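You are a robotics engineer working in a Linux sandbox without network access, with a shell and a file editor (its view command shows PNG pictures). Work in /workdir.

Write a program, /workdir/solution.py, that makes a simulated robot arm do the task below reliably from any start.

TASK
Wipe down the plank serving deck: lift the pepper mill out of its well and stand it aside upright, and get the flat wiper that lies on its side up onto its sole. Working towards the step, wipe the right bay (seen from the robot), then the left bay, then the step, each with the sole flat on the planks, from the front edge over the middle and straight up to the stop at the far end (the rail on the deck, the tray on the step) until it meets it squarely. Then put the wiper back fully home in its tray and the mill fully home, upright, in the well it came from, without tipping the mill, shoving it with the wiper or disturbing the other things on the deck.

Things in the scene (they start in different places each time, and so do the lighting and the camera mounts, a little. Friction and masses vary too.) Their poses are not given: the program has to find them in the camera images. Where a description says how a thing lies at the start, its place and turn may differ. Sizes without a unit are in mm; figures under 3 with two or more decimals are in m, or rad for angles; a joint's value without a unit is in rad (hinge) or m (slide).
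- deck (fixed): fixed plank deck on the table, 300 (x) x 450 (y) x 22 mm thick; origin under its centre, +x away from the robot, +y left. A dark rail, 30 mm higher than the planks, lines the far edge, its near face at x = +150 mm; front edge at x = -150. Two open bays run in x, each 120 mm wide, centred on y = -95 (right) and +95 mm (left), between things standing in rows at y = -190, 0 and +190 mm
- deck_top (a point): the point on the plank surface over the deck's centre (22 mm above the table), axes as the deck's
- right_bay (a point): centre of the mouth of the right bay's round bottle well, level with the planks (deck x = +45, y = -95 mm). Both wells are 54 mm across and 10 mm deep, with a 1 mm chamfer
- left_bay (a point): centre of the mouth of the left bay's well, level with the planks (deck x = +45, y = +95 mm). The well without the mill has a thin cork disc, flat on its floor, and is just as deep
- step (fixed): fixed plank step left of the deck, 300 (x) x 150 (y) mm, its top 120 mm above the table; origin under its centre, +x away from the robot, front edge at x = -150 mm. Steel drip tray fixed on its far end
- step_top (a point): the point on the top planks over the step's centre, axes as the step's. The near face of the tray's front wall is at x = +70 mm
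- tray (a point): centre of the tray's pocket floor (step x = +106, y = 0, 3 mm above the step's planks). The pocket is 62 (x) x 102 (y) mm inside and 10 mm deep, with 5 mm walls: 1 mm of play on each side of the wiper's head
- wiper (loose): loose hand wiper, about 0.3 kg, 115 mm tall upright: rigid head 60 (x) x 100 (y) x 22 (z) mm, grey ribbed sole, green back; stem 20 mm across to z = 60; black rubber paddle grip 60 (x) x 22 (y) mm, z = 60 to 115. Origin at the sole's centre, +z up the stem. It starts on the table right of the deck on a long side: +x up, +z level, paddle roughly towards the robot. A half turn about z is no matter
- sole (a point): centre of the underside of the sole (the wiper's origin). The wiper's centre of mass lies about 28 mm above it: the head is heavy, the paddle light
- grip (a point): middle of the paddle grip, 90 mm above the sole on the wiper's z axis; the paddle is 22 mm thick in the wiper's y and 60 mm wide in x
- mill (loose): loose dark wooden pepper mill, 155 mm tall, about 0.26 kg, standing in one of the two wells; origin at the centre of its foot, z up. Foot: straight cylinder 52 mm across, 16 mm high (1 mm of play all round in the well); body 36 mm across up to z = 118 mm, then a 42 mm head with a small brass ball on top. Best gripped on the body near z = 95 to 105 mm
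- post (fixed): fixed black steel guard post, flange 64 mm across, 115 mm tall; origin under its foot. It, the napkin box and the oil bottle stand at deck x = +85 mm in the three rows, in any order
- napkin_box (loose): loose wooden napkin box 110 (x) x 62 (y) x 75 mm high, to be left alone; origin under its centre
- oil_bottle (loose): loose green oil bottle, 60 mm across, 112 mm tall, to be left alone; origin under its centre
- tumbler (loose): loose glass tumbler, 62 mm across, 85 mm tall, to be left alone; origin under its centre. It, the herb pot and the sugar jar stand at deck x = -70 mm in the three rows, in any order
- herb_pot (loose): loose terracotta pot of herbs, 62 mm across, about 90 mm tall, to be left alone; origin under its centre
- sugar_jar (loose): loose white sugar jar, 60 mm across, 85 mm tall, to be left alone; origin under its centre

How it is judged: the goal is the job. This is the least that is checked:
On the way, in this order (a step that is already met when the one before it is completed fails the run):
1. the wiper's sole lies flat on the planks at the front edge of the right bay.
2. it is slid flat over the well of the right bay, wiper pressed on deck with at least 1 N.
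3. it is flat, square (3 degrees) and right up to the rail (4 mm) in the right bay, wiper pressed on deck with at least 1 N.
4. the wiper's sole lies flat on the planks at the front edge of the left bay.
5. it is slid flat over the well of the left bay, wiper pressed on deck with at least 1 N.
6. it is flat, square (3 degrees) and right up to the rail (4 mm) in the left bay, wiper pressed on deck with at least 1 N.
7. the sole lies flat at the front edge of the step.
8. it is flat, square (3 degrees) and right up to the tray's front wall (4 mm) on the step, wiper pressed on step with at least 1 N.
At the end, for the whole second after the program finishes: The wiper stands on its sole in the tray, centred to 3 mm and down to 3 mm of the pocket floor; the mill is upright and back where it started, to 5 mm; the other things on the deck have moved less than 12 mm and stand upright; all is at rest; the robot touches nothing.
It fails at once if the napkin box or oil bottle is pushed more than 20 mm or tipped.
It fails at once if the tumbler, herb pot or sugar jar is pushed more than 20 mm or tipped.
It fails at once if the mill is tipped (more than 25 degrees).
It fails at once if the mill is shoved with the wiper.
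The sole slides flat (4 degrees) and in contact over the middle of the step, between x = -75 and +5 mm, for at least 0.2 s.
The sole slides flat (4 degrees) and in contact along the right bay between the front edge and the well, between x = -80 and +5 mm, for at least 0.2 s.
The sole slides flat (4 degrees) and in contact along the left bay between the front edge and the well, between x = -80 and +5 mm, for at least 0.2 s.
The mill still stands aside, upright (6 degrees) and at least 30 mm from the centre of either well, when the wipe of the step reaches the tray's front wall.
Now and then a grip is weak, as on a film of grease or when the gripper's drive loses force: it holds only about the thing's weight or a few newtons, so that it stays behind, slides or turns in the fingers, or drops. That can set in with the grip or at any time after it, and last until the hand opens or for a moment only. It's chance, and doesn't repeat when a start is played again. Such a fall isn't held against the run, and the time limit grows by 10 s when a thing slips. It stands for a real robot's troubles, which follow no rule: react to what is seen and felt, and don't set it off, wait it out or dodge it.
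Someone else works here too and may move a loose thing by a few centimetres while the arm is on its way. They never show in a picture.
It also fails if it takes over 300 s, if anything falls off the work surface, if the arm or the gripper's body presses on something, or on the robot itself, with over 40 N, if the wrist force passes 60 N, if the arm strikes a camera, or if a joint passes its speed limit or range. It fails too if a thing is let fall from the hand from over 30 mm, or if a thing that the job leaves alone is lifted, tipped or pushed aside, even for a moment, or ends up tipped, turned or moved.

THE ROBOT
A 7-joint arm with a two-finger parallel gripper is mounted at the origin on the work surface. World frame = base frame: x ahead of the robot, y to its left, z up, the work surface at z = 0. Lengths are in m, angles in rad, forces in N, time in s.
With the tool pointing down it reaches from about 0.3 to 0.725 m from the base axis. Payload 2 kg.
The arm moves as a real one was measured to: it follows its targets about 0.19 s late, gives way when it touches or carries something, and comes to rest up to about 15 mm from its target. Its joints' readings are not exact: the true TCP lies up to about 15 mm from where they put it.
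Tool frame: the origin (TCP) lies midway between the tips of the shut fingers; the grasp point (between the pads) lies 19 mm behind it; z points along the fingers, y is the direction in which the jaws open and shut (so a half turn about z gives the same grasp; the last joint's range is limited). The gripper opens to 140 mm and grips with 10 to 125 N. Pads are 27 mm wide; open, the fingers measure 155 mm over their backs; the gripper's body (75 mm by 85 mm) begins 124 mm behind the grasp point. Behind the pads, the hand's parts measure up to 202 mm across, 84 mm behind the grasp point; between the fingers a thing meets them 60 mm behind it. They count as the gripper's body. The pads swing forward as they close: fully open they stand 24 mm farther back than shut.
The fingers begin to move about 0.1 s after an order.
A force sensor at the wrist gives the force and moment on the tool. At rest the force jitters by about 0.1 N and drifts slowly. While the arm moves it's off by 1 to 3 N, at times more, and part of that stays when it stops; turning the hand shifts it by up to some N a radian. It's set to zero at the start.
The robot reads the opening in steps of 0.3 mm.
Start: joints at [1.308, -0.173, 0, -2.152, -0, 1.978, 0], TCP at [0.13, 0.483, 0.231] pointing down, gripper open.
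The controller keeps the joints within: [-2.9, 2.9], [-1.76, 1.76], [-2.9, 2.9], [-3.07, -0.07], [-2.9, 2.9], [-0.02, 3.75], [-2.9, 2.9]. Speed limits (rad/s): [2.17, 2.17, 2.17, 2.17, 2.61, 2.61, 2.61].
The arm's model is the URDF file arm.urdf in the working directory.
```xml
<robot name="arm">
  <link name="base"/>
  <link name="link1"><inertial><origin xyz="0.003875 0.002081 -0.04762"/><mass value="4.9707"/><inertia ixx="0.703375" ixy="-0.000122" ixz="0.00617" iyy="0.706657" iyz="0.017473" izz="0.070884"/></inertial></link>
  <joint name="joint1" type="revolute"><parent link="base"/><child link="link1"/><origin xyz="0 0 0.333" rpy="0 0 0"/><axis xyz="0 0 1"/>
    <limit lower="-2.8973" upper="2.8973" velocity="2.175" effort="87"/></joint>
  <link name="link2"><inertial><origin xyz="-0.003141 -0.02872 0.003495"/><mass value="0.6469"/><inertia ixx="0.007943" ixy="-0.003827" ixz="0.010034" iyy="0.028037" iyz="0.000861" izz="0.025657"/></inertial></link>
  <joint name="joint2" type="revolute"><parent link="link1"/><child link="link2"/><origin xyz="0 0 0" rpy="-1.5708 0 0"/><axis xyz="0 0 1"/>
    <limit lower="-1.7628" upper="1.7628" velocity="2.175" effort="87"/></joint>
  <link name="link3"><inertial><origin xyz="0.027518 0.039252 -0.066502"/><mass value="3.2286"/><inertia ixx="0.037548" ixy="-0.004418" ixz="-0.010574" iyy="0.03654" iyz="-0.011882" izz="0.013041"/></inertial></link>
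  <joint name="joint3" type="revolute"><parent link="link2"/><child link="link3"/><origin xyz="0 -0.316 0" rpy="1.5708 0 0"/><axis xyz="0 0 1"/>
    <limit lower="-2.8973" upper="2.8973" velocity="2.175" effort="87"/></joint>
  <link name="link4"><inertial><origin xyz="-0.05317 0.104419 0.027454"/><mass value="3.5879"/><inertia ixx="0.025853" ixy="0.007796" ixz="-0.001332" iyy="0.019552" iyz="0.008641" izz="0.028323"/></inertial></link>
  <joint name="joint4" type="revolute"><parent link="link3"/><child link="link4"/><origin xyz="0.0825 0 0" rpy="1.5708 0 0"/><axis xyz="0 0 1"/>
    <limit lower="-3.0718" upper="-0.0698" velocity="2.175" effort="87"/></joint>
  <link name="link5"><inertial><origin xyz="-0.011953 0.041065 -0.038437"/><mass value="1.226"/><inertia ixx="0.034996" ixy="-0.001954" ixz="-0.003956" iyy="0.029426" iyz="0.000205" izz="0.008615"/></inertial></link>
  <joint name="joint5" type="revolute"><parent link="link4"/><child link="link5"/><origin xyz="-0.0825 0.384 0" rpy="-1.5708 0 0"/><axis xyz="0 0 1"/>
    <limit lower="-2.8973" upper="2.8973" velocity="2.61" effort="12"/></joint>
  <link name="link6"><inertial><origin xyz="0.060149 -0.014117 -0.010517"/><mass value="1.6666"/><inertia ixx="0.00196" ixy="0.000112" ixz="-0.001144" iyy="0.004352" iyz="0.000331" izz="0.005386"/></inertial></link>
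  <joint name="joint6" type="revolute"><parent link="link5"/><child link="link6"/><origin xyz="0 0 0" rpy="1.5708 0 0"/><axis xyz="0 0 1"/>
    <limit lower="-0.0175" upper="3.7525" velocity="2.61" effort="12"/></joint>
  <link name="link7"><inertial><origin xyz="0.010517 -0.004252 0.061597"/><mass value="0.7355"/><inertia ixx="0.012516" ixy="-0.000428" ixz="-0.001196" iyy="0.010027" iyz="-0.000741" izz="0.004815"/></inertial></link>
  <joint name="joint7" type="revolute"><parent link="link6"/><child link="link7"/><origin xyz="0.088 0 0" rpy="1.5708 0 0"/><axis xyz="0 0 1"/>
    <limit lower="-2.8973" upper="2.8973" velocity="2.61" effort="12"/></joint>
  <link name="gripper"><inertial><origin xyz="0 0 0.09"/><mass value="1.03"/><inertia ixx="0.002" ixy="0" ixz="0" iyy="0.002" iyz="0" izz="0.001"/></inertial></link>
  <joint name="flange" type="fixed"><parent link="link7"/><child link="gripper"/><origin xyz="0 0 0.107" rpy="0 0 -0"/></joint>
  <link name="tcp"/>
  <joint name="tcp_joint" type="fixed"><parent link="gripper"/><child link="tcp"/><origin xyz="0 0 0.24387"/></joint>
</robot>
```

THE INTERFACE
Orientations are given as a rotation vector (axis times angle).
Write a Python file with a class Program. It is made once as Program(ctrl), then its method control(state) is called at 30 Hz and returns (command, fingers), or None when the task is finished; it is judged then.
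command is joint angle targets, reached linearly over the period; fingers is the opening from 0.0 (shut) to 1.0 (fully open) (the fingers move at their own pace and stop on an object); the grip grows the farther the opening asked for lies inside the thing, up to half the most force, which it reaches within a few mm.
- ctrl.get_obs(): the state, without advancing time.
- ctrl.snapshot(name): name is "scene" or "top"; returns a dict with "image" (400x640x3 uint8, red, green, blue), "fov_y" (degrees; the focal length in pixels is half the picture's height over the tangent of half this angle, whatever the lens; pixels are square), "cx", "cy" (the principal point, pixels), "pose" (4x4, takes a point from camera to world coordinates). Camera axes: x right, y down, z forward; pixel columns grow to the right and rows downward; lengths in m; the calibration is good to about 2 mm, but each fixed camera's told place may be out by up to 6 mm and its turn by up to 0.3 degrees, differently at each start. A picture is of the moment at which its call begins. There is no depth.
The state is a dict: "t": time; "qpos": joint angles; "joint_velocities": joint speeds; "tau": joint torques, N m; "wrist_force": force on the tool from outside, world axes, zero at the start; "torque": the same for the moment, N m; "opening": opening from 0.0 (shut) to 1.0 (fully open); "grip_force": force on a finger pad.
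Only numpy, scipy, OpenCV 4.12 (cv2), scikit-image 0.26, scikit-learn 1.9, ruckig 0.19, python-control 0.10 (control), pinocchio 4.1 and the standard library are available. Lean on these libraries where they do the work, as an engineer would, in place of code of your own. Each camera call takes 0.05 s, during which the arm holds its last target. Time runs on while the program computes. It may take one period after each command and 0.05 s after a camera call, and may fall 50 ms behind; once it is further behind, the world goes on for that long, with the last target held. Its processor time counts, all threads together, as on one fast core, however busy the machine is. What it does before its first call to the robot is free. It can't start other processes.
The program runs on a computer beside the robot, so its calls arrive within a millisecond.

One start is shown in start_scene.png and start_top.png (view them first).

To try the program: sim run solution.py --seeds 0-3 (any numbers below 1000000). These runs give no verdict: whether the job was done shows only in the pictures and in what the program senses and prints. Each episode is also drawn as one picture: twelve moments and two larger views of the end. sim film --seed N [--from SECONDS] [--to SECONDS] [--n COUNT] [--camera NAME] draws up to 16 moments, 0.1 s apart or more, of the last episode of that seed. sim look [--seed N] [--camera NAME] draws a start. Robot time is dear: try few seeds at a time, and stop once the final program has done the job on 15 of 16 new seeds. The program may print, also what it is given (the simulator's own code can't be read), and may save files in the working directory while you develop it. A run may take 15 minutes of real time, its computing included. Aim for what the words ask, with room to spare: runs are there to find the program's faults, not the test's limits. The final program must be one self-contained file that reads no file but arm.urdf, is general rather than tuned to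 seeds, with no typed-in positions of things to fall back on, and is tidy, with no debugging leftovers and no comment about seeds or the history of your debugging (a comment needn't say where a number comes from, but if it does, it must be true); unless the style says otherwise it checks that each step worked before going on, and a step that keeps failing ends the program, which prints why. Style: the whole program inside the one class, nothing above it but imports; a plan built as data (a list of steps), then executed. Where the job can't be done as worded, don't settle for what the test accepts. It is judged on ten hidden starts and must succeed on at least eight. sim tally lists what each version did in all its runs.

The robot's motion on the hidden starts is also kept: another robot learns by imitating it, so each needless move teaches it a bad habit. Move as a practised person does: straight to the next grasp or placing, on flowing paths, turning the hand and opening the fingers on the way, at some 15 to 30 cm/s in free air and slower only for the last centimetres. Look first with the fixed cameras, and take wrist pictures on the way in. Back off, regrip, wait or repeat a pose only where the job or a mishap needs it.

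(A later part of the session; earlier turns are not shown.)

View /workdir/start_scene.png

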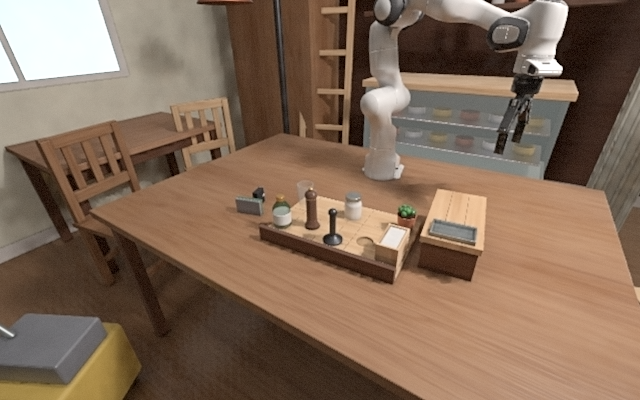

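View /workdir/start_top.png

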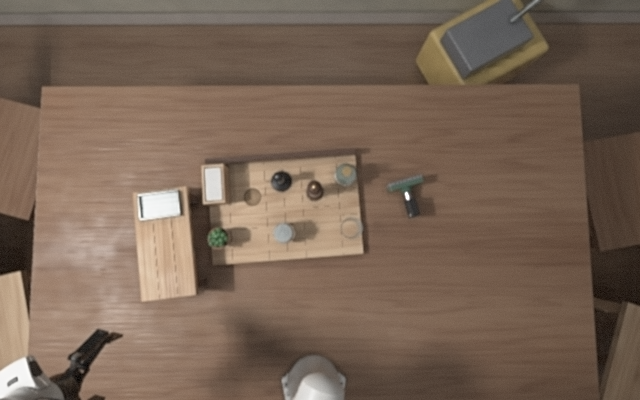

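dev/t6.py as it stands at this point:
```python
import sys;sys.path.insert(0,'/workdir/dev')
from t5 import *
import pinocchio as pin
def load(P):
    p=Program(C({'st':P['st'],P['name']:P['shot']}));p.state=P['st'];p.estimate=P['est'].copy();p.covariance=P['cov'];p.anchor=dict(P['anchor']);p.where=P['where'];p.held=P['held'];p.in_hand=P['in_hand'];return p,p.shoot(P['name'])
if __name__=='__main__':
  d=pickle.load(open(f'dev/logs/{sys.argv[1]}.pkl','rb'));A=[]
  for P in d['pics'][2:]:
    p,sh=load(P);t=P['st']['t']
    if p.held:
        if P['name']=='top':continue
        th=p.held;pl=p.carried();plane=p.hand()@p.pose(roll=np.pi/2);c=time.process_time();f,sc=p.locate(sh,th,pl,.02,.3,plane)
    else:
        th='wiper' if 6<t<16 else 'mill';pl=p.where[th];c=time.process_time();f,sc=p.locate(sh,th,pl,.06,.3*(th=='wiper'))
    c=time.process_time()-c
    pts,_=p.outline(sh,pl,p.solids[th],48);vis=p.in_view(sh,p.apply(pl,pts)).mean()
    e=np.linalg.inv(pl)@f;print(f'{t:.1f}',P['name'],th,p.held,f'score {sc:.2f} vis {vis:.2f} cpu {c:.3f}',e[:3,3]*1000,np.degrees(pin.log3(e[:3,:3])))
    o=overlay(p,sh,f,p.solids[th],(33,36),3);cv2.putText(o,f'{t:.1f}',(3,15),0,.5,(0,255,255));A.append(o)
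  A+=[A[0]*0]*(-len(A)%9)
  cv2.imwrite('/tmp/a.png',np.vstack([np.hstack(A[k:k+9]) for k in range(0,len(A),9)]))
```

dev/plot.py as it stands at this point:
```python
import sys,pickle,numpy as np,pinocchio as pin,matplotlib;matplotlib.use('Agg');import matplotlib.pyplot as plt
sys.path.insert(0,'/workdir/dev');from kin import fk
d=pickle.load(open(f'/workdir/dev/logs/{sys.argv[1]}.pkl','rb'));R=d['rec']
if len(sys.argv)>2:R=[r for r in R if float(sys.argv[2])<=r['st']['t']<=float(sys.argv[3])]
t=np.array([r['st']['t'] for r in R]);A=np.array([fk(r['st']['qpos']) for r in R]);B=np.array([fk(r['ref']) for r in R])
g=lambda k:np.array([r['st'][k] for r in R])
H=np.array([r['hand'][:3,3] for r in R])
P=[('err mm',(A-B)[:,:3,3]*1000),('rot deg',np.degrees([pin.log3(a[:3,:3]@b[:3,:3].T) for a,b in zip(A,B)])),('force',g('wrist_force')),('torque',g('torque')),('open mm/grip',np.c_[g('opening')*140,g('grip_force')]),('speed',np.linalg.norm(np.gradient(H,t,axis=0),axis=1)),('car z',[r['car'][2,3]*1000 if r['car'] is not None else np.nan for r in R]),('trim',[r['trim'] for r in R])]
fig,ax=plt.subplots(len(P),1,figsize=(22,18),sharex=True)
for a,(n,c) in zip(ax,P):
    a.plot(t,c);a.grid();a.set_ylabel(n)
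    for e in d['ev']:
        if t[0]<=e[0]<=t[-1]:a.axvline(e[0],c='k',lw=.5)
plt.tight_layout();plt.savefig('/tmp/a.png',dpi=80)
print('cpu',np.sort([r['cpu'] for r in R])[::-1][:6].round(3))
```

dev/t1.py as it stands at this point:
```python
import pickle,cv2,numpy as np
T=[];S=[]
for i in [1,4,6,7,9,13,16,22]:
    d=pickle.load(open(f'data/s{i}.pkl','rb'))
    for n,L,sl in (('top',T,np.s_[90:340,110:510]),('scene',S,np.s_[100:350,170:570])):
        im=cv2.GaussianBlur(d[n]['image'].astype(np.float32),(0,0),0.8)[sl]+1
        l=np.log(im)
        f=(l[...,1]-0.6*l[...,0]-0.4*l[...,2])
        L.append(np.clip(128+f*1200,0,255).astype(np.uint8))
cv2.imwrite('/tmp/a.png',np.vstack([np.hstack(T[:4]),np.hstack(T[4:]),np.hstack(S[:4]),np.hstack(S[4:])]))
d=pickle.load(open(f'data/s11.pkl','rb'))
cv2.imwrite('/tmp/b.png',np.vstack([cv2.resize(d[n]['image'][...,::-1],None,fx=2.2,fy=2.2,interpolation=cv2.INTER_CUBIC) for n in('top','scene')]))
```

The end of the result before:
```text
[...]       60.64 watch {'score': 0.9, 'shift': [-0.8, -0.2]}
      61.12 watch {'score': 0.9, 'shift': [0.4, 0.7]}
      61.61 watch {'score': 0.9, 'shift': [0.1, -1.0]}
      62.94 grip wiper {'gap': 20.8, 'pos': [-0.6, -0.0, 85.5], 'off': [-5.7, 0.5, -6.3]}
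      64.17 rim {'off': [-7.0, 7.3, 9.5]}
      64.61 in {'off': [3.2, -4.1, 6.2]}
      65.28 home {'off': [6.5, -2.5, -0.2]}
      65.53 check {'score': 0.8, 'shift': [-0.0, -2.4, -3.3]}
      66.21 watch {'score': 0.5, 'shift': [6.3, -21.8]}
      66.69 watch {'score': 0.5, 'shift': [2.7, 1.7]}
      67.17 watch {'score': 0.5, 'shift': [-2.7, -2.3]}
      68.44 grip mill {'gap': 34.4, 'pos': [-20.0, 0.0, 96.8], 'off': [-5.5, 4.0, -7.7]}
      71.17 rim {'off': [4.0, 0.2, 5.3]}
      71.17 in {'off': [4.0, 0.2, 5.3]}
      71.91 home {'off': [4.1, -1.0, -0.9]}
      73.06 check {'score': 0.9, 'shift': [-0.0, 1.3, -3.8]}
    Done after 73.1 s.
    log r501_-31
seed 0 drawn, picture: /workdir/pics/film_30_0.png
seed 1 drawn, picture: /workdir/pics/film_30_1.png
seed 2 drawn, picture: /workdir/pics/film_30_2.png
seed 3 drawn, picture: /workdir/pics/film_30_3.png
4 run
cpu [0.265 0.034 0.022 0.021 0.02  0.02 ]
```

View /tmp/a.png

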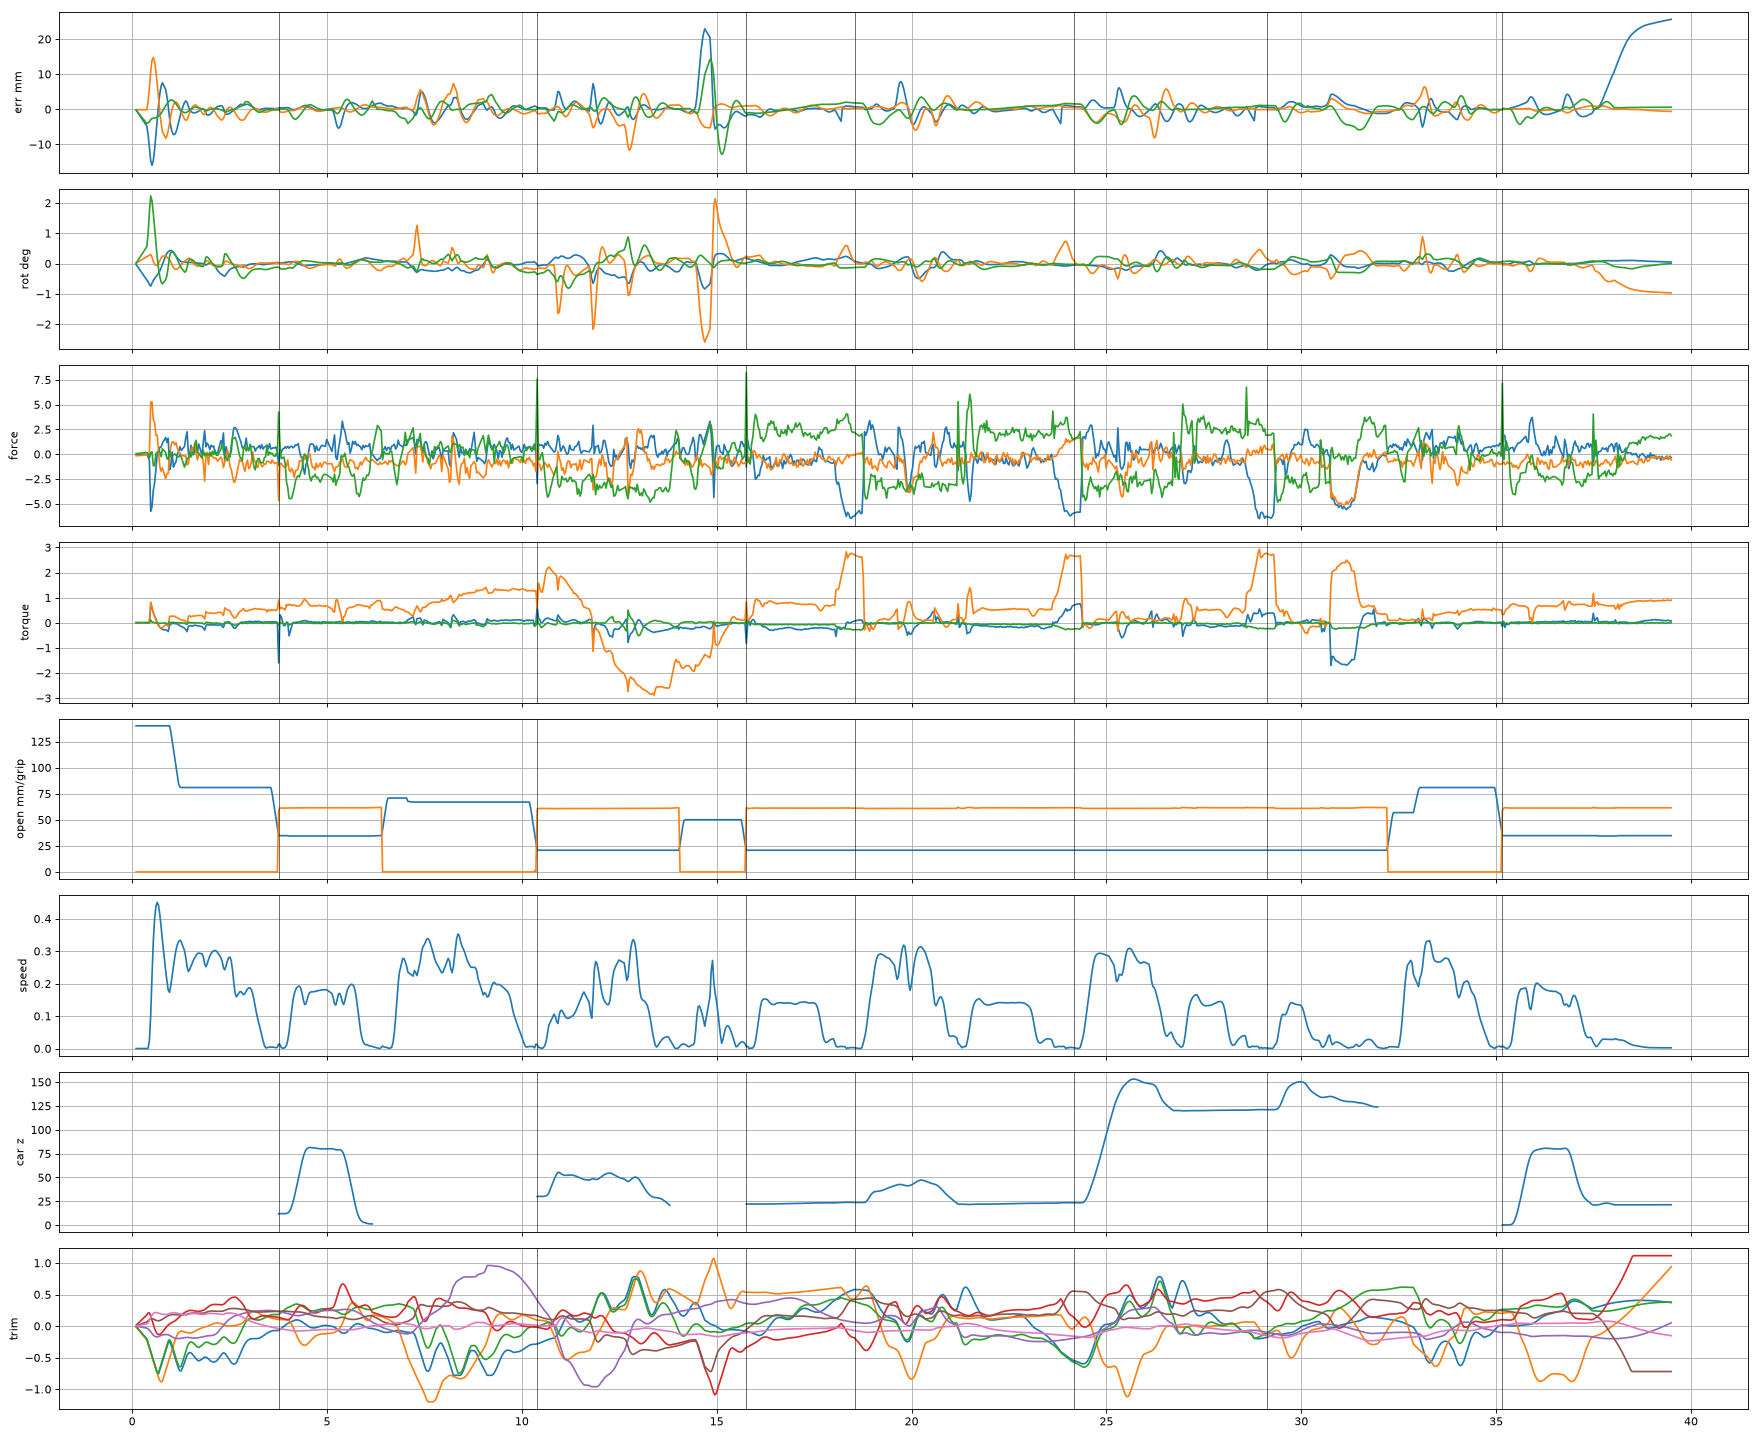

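```bash
cd /workdir; python dev/plot.py r533_25 19 47; cp /tmp/a.png /tmp/c.png; cat > dev/t8.py <<'E'
import sys;sys.path.insert(0,'/workdir/dev')
from t6 import *
A=[]
for name,t0 in zip(sys.argv[1::2],sys.argv[2::2]):
  d=pickle.load(open(f'dev/logs/{name}.pkl','rb'));lo,hi=map(float,t0.split('-'))
  for k,P in enumerate(d['pics']):
    t=P['st']['t']
    if not lo<t<hi:continue
    p,sh=load(P);th='wiper' if P['name']=='top' and 'mill' not in P['step'] else 'mill'
    nxt=d['pics'][min(k+1,len(d['pics'])-1)]['where'][th]
    o=overlay(p,sh,nxt,p.solids[th],(36,40),3);cv2.putText(o,f'{t:.1f}',(3,15),0,.5,(0,255,255));A.append(o)
A+=[A[0]*0]*(-len(A)%8)
cv2.imwrite('/tmp/b.png',np.vstack([np.hstack(A[k:k+8]) for k in range(0,len(A),8)]))
E
python dev/t8.py r533_25 46-83 r501_-31 52-74; sim film --seed 2 --from 77 --to 81 --n 12
```

View /tmp/c.png

View /tmp/b.png

```text
cpu [0.581 0.547 0.536 0.024 0.024 0.024]
picture: /workdir/pics/part_1_2.png
```

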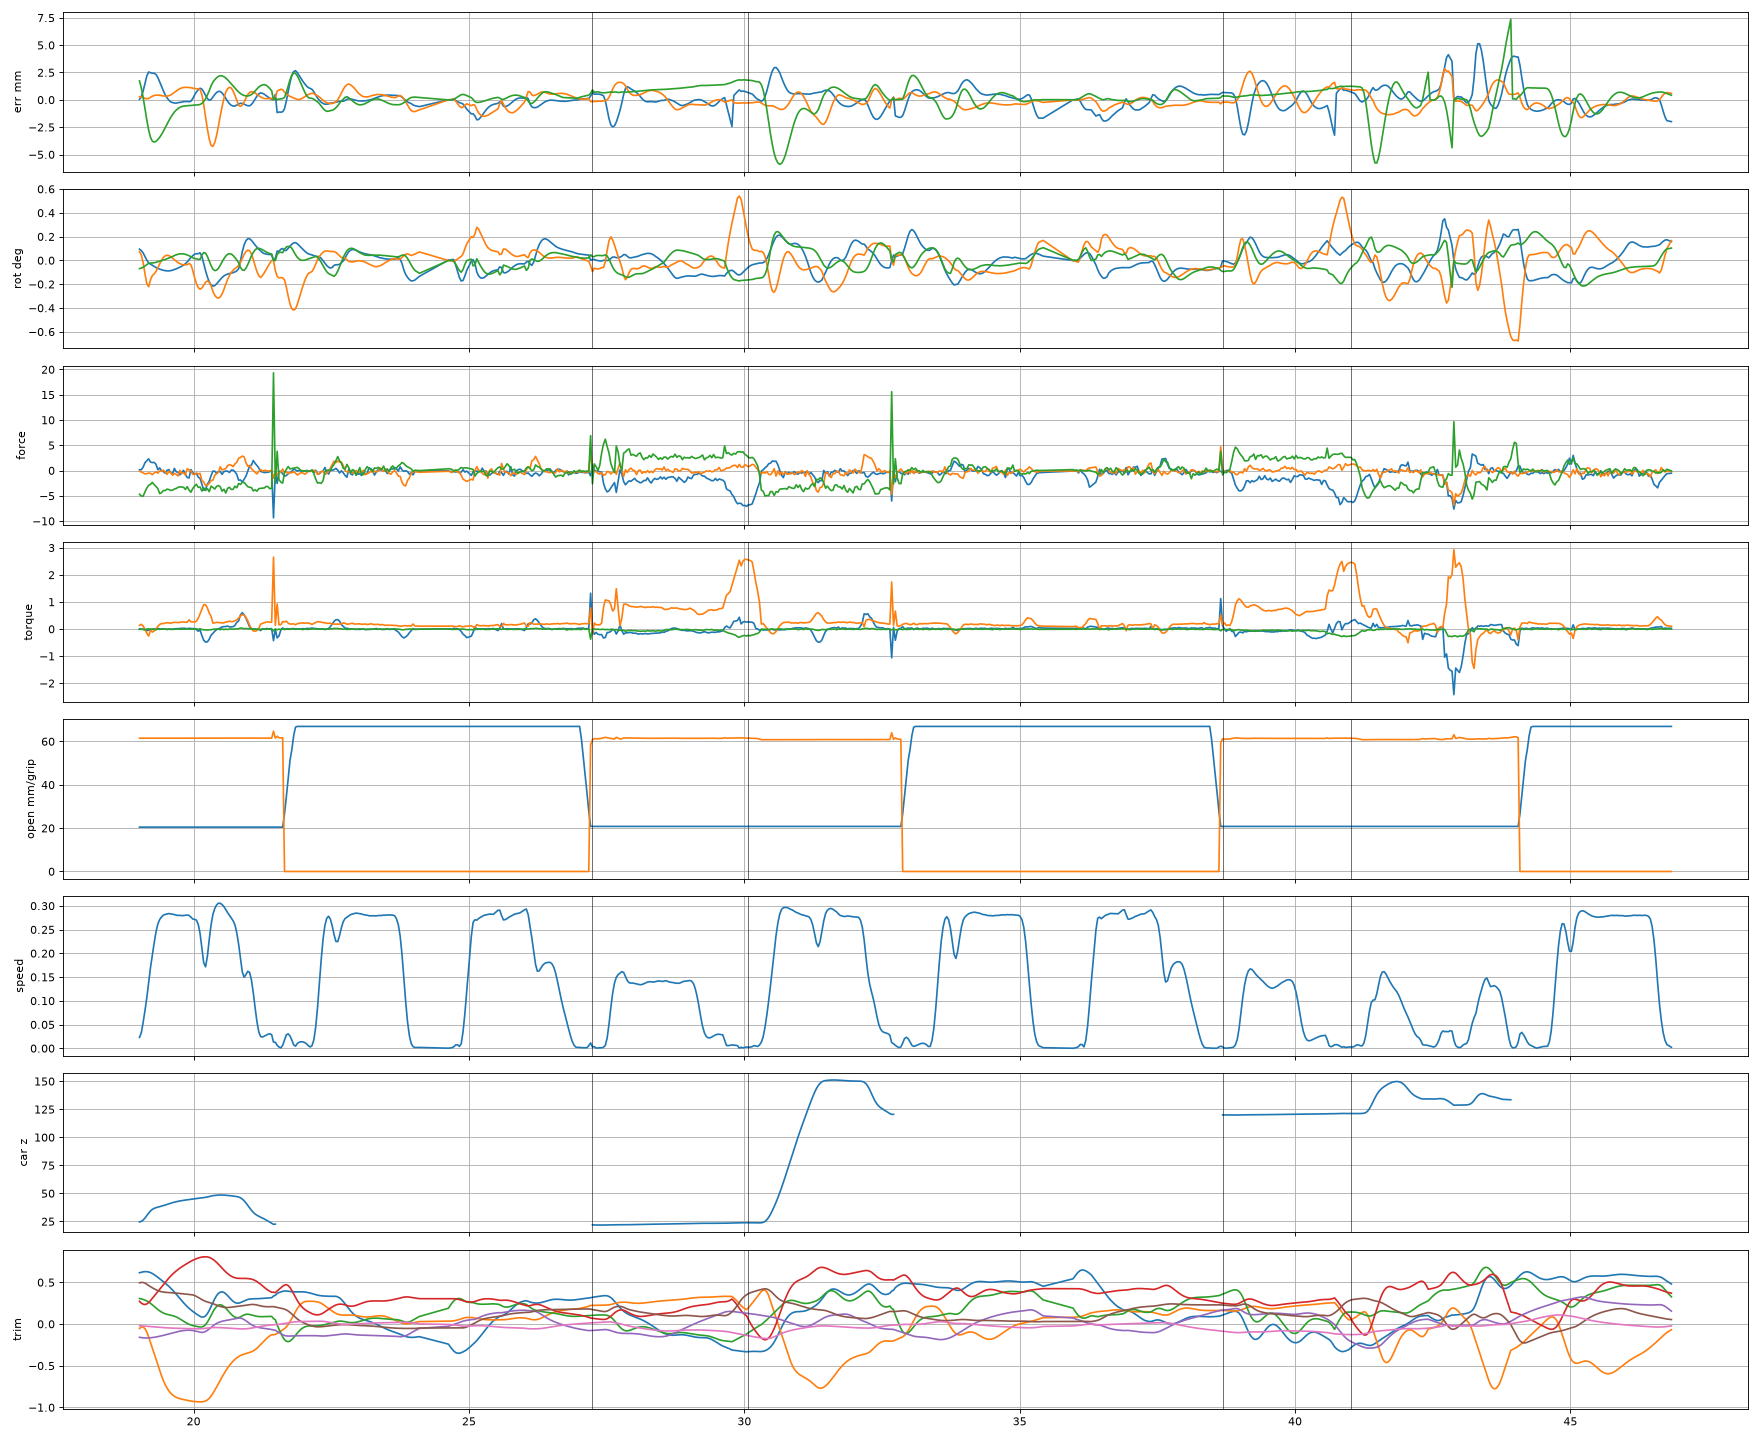

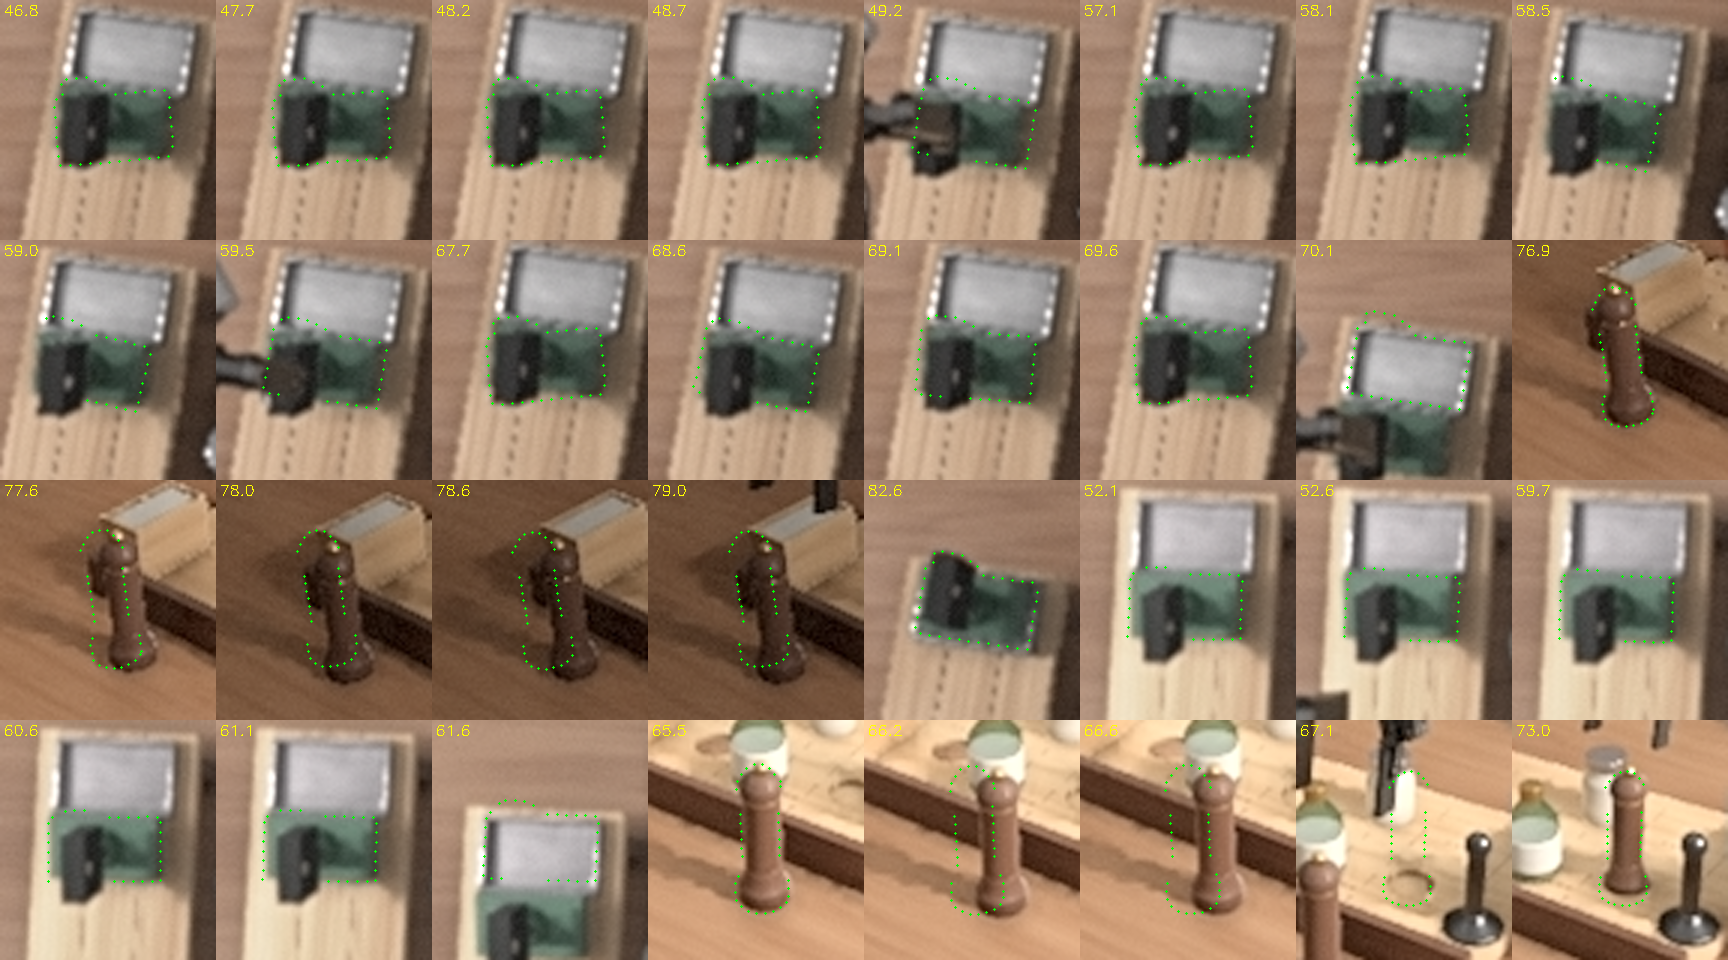

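```bash
cd /workdir; cat > dev/t9.py <<'E'
import sys;sys.path.insert(0,'/workdir/dev')
from t6 import *
A=[]
for name,lo,hi in (('r533_25',77,80),('r501_-31',66,68),('r509_-50',32.5,34),('r483_103',32.3,34)):
  d=pickle.load(open(f'dev/logs/{name}.pkl','rb'));true=None
  for k,P in enumerate(d['pics']):
    t=P['st']['t']
    if not lo<t<hi:continue
    p,sh=load(P)
    if true is None:true=p.where['mill']
    plane=p.pose(*p.apply(true,(0,0,.04)))
    f,s=p.search(sh,p.solids['mill'],'dark',plane,true,(.07,.07),.005,[0]);f0,s0=p.search(sh,p.solids['mill'],'dark',plane,true,(.005,.005),.005,[0]);g,_=p.locate(sh,'mill',true,.07,0)
    print(name,round(t,1),(f-true)[:2,3]*1000,round(s,2),round(s0,2),(g-true)[:2,3]*1000)
    if t<lo+1.1:
        im=sh['image'].astype(np.float32);l=np.log(cv2.GaussianBlur(im,(0,0),1.2)+4)
        col=[overlay(p,sh,f,p.solids['mill'],(30,40),3)]
        for c in (sh['dark']*150+260,(l[...,0]-l[...,1])*800-150,-sh['plank']*120+80):
            col.append(overlay(p,dict(sh,image=np.repeat(np.clip(c,0,255).astype(np.uint8)[...,None],3,2)),true,p.solids['mill'],(30,40),3))
        A.append(np.vstack(col))
cv2.imwrite('/tmp/b.png',np.hstack(A))
E
python dev/t9.py
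```

View /tmp/b.png

```text
r533_25 77.6 [  0. -25.] 0.53 0.45 [  3.  -18.6]
r533_25 78.0 [-10. -40.] 0.56 0.47 [ -4.4 -38.9]
r533_25 78.6 [  0. -30.] 0.56 0.44 [ -1.4 -35.7]
r533_25 79.0 [-15. -40.] 0.58 0.45 [-13.2 -34.2]
r501_-31 66.2 [ 10. -15.] 0.52 0.52 [  6.3 -21.8]
r501_-31 66.6 [5. 0.] 0.52 0.52 [-2.6  1.4]
r501_-31 67.1 [ 10. -15.] 0.52 0.52 [  7.3 -21.9]
r509_-50 32.6 [ 5. -5.] 0.54 0.54 [-0.9 -1.4]
r509_-50 33.1 [ 5. -5.] 0.57 0.57 [ 1.1 -2.3]
r509_-50 33.6 [ 5. -5.] 0.59 0.59 [-2.  -0.5]
r483_103 32.4 [0. 5.] 0.48 0.48 [-1.2 -1.1]
r483_103 32.9 [0. 5.] 0.48 0.48 [-1.2 -0.8]
r483_103 33.3 [0. 5.] 0.48 0.48 [-1.4 -0.9]
```

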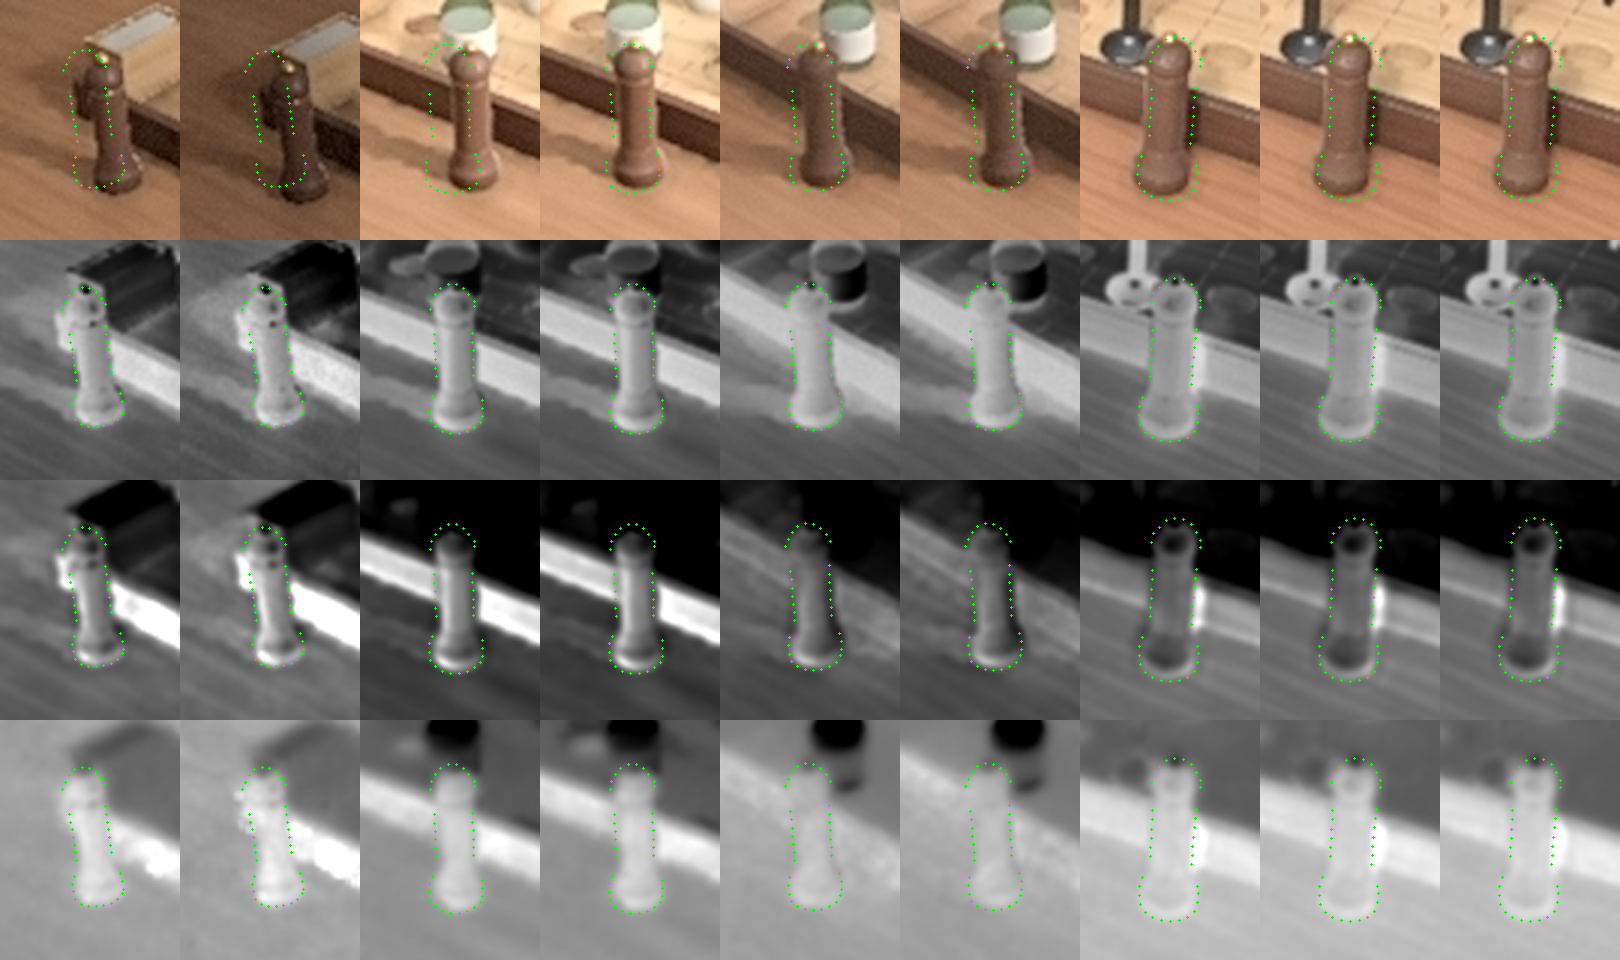

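```bash
cd /workdir; cat > dev/t10.py <<'E'
import sys;sys.path.insert(0,'/workdir/dev')
from t6 import *
d=pickle.load(open(f'dev/logs/r501_-31.pkl','rb'))
P=[P for P in d['pics'] if 66<P['st']['t']<66.4][0];p,sh=load(P);true=p.where['mill']
for f in (true,p.pose(.01,-.015)@true):
    pts,n=p.outline(sh,f,p.solids['mill'],48);px=p.project(sh,p.apply(f,pts))[None]
    c=p.sample(sh['dark'],px-2*n)-p.sample(sh['dark'],px+2*n)
    print(np.round(np.c_[px[0],n,c[0]*10].T,1),np.tanh(c/.25).mean())
E
python dev/t10.py
```

```text
[[313.3 310.1 306.1 302.2 298.6 296.9 296.8 314.1 314.3 299.  298.8 298.5 298.3 298.1 311.  311.1 311.2 311.3 311.4 311.7 297.1 299.4 302.6 306.6 309.5]
 [266.7 269.  269.9 269.5 267.7 264.3 260.2 258.2 262.2 251.  247.  242.9 238.8 234.6 235.5 239.6 243.7 247.7 251.7 228.3 226.1 222.8 220.5 220.6 223.3]
 [  0.9   0.3   0.   -0.3  -0.6  -1.   -1.    0.8   1.   -1.   -1.   -1.   -1.   -1.    1.    1.    1.    1.    1.    1.   -0.8  -0.8  -0.2   0.2   0.8]
 [  0.5   1.    1.    1.    0.8   0.1  -0.1  -0.5  -0.    0.1   0.1   0.1   0.1   0.1  -0.   -0.   -0.   -0.   -0.    0.3  -0.6  -0.6  -1.   -1.   -0.6]
 [  3.8   4.3   5.3   6.8   7.2   3.6   2.8   0.1   1.7   6.4   4.8  -1.4  -0.8  -1.    5.1  -2.2  -3.   -3.9  -3.8   2.5   4.8   3.7   6.8   4.8   6.4]] 0.44037902
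[[308.2 305.8 302.2 298.2 294.3 291.4 290.6 290.9 308.2 292.6 292.4 292.1 291.9 291.6 304.6 304.7 304.9 305.  305.2 305.1 290.6 292.9 296.  300.  303. ]
 [264.7 267.8 269.5 269.9 269.  266.4 262.5 258.5 259.9 251.  247.  242.9 238.8 234.6 235.5 239.6 243.7 247.7 251.7 228.3 226.1 222.7 220.5 220.6 223.3]
 [  1.    0.6   0.3   0.   -0.3  -0.9  -1.   -0.8   1.   -1.   -1.   -1.   -1.   -1.    1.    1.    1.    1.    1.    1.   -0.8  -0.8  -0.2   0.2   0.8]
 [  0.    0.8   1.    1.    1.    0.5   0.1  -0.6  -0.    0.1   0.1   0.1   0.1   0.1  -0.   -0.   -0.   -0.   -0.    0.3  -0.6  -0.6  -1.   -1.   -0.6]
 [  0.4   2.3   6.5   0.9   0.5   1.7   2.5   0.1   1.6   0.    0.7   2.8  -0.1   0.2   3.2   2.9   2.9   2.9   2.7   2.4   0.9   0.4   1.1   2.5   3.7]] 0.5177372
```

```bash
cd /workdir; cat > dev/t11.py <<'E'
import sys;sys.path.insert(0,'/workdir/dev')
from t6 import *
import glob,collections
res=collections.defaultdict(list)
def search(p,shot,ch,place,span,count,sc,neg,probe):
    g=np.arange(-span,span+1e-6,.004);sh=p.box(g,g,[0])+(.002,.001,0)
    pts,n=p.outline(shot,place,p.solids['mill'],count);px=p.project(shot,p.apply(place,pts)+sh[:,None])
    c=p.sample(ch,px-n*probe)-p.sample(ch,px+n*probe);s=np.tanh(np.maximum(c,neg)/sc).mean(1)
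    dk=p.apply(np.linalg.inv(p.frame('deck')),place[:3,3]+sh);s[dk[:,0]<.185]=-1
    far=np.linalg.norm(sh,axis=1)>.012
    return sh[s.argmax()],s[~far].max(),s[far].max()
for f in glob.glob('dev/logs/*.pkl'):
  d=pickle.load(open(f,'rb'));true=None
  for P in d['pics']:
    if 'mill' not in P['where'] or P['where']['mill'][2,3]>.005 or P['held']=='mill' or P['st']['t']>79.3:continue
    p,sh=load(P)
    if true is None:true=p.where['mill']
    if p.share_in_view(sh,'mill',true)<.9 or (np.linalg.norm((p.hand()-true)[:2,3])<.04 and p.hand()[2,3]<.17):continue
    for cn,ch in (('dark',sh['dark']),('brown',sh['dark']-sh['plank']),('brown2',sh['dark']-2*sh['plank'])):
      for sc in (.25,.6,1):
        for neg in (-9,0):
          for probe in (1.5,2.):
            e,a,b=search(p,sh,ch,true,.068,100,sc,neg,probe);res[P['name'],cn,sc,neg,probe].append((np.linalg.norm(e),a,b))
for k,v in sorted(res.items()):
    v=np.array(v);print(k,len(v),'err max %.1f mean %.1f  true min %.2f  wrong max %.2f  ratio worst %.2f mean %.2f'%(v[:,0].max()*1e3,v[:,0].mean()*1e3,v[:,1].min(),v[:,2].max(),(v[:,2]/v[:,1]).max(),(v[:,2]/v[:,1]).mean()))
E
python dev/t11.py
```

```text
('scene', 'brown', 0.25, -9, 1.5) 49 err max 40.3 mean 6.8  true min 0.52  wrong max 0.64  ratio worst 1.03 mean 0.87
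('scene', 'brown', 0.25, -9, 2.0) 49 err max 10.4 mean 6.5  true min 0.60  wrong max 0.73  ratio worst 0.99 mean 0.90
('scene', 'brown', 0.25, 0, 1.5) 49 err max 7.8 mean 5.4  true min 0.62  wrong max 0.70  ratio worst 0.92 mean 0.84
('scene', 'brown', 0.25, 0, 2.0) 49 err max 7.8 mean 5.9  true min 0.65  wrong max 0.77  ratio worst 0.96 mean 0.89
('scene', 'brown', 0.6, -9, 1.5) 49 err max 7.8 mean 5.6  true min 0.32  wrong max 0.40  ratio worst 0.89 mean 0.82
('scene', 'brown', 0.6, -9, 2.0) 49 err max 6.7 mean 6.1  true min 0.38  wrong max 0.48  ratio worst 0.94 mean 0.85
('scene', 'brown', 0.6, 0, 1.5) 49 err max 5.4 mean 2.7  true min 0.40  wrong max 0.49  ratio worst 0.85 mean 0.75
('scene', 'brown', 0.6, 0, 2.0) 49 err max 7.8 mean 3.2  true min 0.46  wrong max 0.58  ratio worst 0.90 mean 0.80
('scene', 'brown', 1, -9, 1.5) 49 err max 6.7 mean 5.2  true min 0.22  wrong max 0.28  ratio worst 0.89 mean 0.81
('scene', 'brown', 1, -9, 2.0) 49 err max 6.7 mean 5.5  true min 0.27  wrong max 0.35  ratio worst 0.92 mean 0.83
('scene', 'brown', 1, 0, 1.5) 49 err max 5.4 mean 2.6  true min 0.27  wrong max 0.37  ratio worst 0.82 mean 0.73
('scene', 'brown', 1, 0, 2.0) 49 err max 5.4 mean 3.2  true min 0.32  wrong max 0.43  ratio worst 0.85 mean 0.77
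('scene', 'brown2', 0.25, -9, 1.5) 49 err max 6.7 mean 6.1  true min 0.59  wrong max 0.73  ratio worst 0.94 mean 0.87
('scene', 'brown2', 0.25, -9, 2.0) 49 err max 10.4 mean 6.5  true min 0.67  wrong max 0.81  ratio worst 1.00 mean 0.91
('scene', 'brown2', 0.25, 0, 1.5) 49 err max 7.8 mean 5.9  true min 0.66  wrong max 0.79  ratio worst 0.98 mean 0.87
('scene', 'brown2', 0.25, 0, 2.0) 49 err max 6.7 mean 6.3  true min 0.71  wrong max 0.84  ratio worst 0.98 mean 0.90
('scene', 'brown2', 0.6, -9, 1.5) 49 err max 6.7 mean 6.0  true min 0.40  wrong max 0.52  ratio worst 0.91 mean 0.83
('scene', 'brown2', 0.6, -9, 2.0) 49 err max 6.7 mean 6.2  true min 0.47  wrong max 0.60  ratio worst 0.94 mean 0.85
('scene', 'brown2', 0.6, 0, 1.5) 49 err max 7.8 mean 3.5  true min 0.47  wrong max 0.62  ratio worst 0.90 mean 0.80
('scene', 'brown2', 0.6, 0, 2.0) 49 err max 7.8 mean 4.5  true min 0.55  wrong max 0.71  ratio worst 0.94 mean 0.83
('scene', 'brown2', 1, -9, 1.5) 49 err max 7.8 mean 5.7  true min 0.28  wrong max 0.40  ratio worst 0.90 mean 0.83
('scene', 'brown2', 1, -9, 2.0) 49 err max 6.7 mean 5.8  true min 0.34  wrong max 0.48  ratio worst 0.92 mean 0.84
('scene', 'brown2', 1, 0, 1.5) 49 err max 5.4 mean 2.7  true min 0.34  wrong max 0.48  ratio worst 0.84 mean 0.77
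('scene', 'brown2', 1, 0, 2.0) 49 err max 7.8 mean 3.3  true min 0.40  wrong max 0.57  ratio worst 0.90 mean 0.80
('scene', 'dark', 0.25, -9, 1.5) 49 err max 40.3 mean 9.5  true min 0.38  wrong max 0.50  ratio worst 1.22 mean 0.93
('scene', 'dark', 0.25, -9, 2.0) 49 err max 40.3 mean 10.0  true min 0.44  wrong max 0.60  ratio worst 1.30 mean 0.97
('scene', 'dark', 0.25, 0, 1.5) 49 err max 6.7 mean 2.8  true min 0.46  wrong max 0.52  ratio worst 0.91 mean 0.81
('scene', 'dark', 0.25, 0, 2.0) 49 err max 35.5 mean 5.5  true min 0.50  wrong max 0.63  ratio worst 1.02 mean 0.89
('scene', 'dark', 0.6, -9, 1.5) 49 err max 19.9 mean 5.8  true min 0.22  wrong max 0.27  ratio worst 1.01 mean 0.87
('scene', 'dark', 0.6, -9, 2.0) 49 err max 40.3 mean 8.8  true min 0.25  wrong max 0.34  ratio worst 1.10 mean 0.91
('scene', 'dark', 0.6, 0, 1.5) 49 err max 5.4 mean 2.6  true min 0.26  wrong max 0.31  ratio worst 0.87 mean 0.72
('scene', 'dark', 0.6, 0, 2.0) 49 err max 5.4 mean 2.8  true min 0.30  wrong max 0.36  ratio worst 0.91 mean 0.78
('scene', 'dark', 1, -9, 1.5) 49 err max 6.7 mean 5.0  true min 0.14  wrong max 0.17  ratio worst 1.00 mean 0.87
('scene', 'dark', 1, -9, 2.0) 49 err max 19.9 mean 6.6  true min 0.17  wrong max 0.22  ratio worst 1.05 mean 0.89
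('scene', 'dark', 1, 0, 1.5) 49 err max 5.4 mean 2.5  true min 0.17  wrong max 0.22  ratio worst 0.86 mean 0.71
('scene', 'dark', 1, 0, 2.0) 49 err max 5.4 mean 2.9  true min 0.19  wrong max 0.25  ratio worst 0.90 mean 0.76
('top', 'brown', 0.25, -9, 1.5) 70 err max 35.7 mean 4.1  true min 0.57  wrong max 0.83  ratio worst 1.19 mean 0.73
('top', 'brown', 0.25, -9, 2.0) 70 err max 35.7 mean 4.2  true min 0.58  wrong max 0.90  ratio worst 1.23 mean 0.80
('top', 'brown', 0.25, 0, 1.5) 70 err max 19.1 mean 3.5  true min 0.63  wrong max 0.83  ratio worst 1.11 mean 0.73
('top', 'brown', 0.25, 0, 2.0) 70 err max 35.7 mean 4.1  true min 0.63  wrong max 0.90  ratio worst 1.15 mean 0.80
('top', 'brown', 0.6, -9, 1.5) 70 err max 35.7 mean 3.7  true min 0.34  wrong max 0.54  ratio worst 1.31 mean 0.68
('top', 'brown', 0.6, -9, 2.0) 70 err max 37.2 mean 4.0  true min 0.37  wrong max 0.63  ratio worst 1.33 mean 0.74
('top', 'brown', 0.6, 0, 1.5) 70 err max 63.3 mean 4.1  true min 0.35  wrong max 0.54  ratio worst 1.23 mean 0.68
('top', 'brown', 0.6, 0, 2.0) 70 err max 63.3 mean 4.1  true min 0.39  wrong max 0.63  ratio worst 1.22 mean 0.74
('top', 'brown', 1, -9, 1.5) 70 err max 59.3 mean 4.3  true min 0.22  wrong max 0.36  ratio worst 1.46 mean 0.67
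('top', 'brown', 1, -9, 2.0) 70 err max 63.3 mean 4.4  true min 0.25  wrong max 0.44  ratio worst 1.44 mean 0.73
('top', 'brown', 1, 0, 1.5) 70 err max 59.3 mean 4.1  true min 0.23  wrong max 0.36  ratio worst 1.32 mean 0.68
('top', 'brown', 1, 0, 2.0) 70 err max 63.3 mean 4.1  true min 0.26  wrong max 0.44  ratio worst 1.29 mean 0.72
('top', 'brown2', 0.25, -9, 1.5) 70 err max 35.7 mean 4.7  true min 0.51  wrong max 0.85  ratio worst 1.49 mean 0.79
('top', 'brown2', 0.25, -9, 2.0) 70 err max 38.9 mean 10.5  true min 0.50  wrong max 0.91  ratio worst 1.61 mean 0.88
('top', 'brown2', 0.25, 0, 1.5) 70 err max 35.7 mean 4.2  true min 0.60  wrong max 0.86  ratio worst 1.28 mean 0.78
('top', 'brown2', 0.25, 0, 2.0) 70 err max 37.2 mean 6.0  true min 0.62  wrong max 0.92  ratio worst 1.25 mean 0.85
('top', 'brown2', 0.6, -9, 1.5) 70 err max 37.2 mean 4.0  true min 0.36  wrong max 0.61  ratio worst 1.56 mean 0.72
('top', 'brown2', 0.6, -9, 2.0) 70 err max 38.9 mean 5.0  true min 0.37  wrong max 0.70  ratio worst 1.65 mean 0.80
('top', 'brown2', 0.6, 0, 1.5) 70 err max 37.2 mean 4.0  true min 0.40  wrong max 0.62  ratio worst 1.31 mean 0.71
('top', 'brown2', 0.6, 0, 2.0) 70 err max 37.2 mean 4.6  true min 0.42  wrong max 0.71  ratio worst 1.31 mean 0.77
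('top', 'brown2', 1, -9, 1.5) 70 err max 41.0 mean 4.6  true min 0.25  wrong max 0.43  ratio worst 1.68 mean 0.70
('top', 'brown2', 1, -9, 2.0) 70 err max 41.0 mean 4.7  true min 0.26  wrong max 0.51  ratio worst 1.67 mean 0.77
('top', 'brown2', 1, 0, 1.5) 70 err max 59.3 mean 4.4  true min 0.27  wrong max 0.43  ratio worst 1.32 mean 0.69
('top', 'brown2', 1, 0, 2.0) 70 err max 41.0 mean 4.7  true min 0.30  wrong max 0.52  ratio worst 1.32 mean 0.75
('top', 'dark', 0.25, -9, 1.5) 70 err max 14.3 mean 3.2  true min 0.55  wrong max 0.76  ratio worst 1.03 mean 0.72
('top', 'dark', 0.25, -9, 2.0) 70 err max 14.3 mean 3.3  true min 0.62  wrong max 0.85  ratio worst 1.13 mean 0.78
('top', 'dark', 0.25, 0, 1.5) 70 err max 14.3 mean 3.2  true min 0.55  wrong max 0.76  ratio worst 1.03 mean 0.73
('top', 'dark', 0.25, 0, 2.0) 70 err max 14.3 mean 3.2  true min 0.62  wrong max 0.85  ratio worst 1.07 mean 0.79
('top', 'dark', 0.6, -9, 1.5) 70 err max 59.3 mean 3.3  true min 0.29  wrong max 0.44  ratio worst 1.18 mean 0.68
('top', 'dark', 0.6, -9, 2.0) 70 err max 63.3 mean 4.1  true min 0.33  wrong max 0.52  ratio worst 1.18 mean 0.74
('top', 'dark', 0.6, 0, 1.5) 70 err max 59.3 mean 3.3  true min 0.30  wrong max 0.44  ratio worst 1.19 mean 0.69
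('top', 'dark', 0.6, 0, 2.0) 70 err max 63.3 mean 4.2  true min 0.34  wrong max 0.52  ratio worst 1.15 mean 0.75
('top', 'dark', 1, -9, 1.5) 70 err max 59.3 mean 3.3  true min 0.19  wrong max 0.28  ratio worst 1.33 mean 0.67
('top', 'dark', 1, -9, 2.0) 70 err max 63.3 mean 4.3  true min 0.21  wrong max 0.34  ratio worst 1.29 mean 0.73
('top', 'dark', 1, 0, 1.5) 70 err max 59.3 mean 3.3  true min 0.19  wrong max 0.29  ratio worst 1.39 mean 0.69
('top', 'dark', 1, 0, 2.0) 70 err max 63.3 mean 4.4  true min 0.21  wrong max 0.34  ratio worst 1.37 mean 0.74
```

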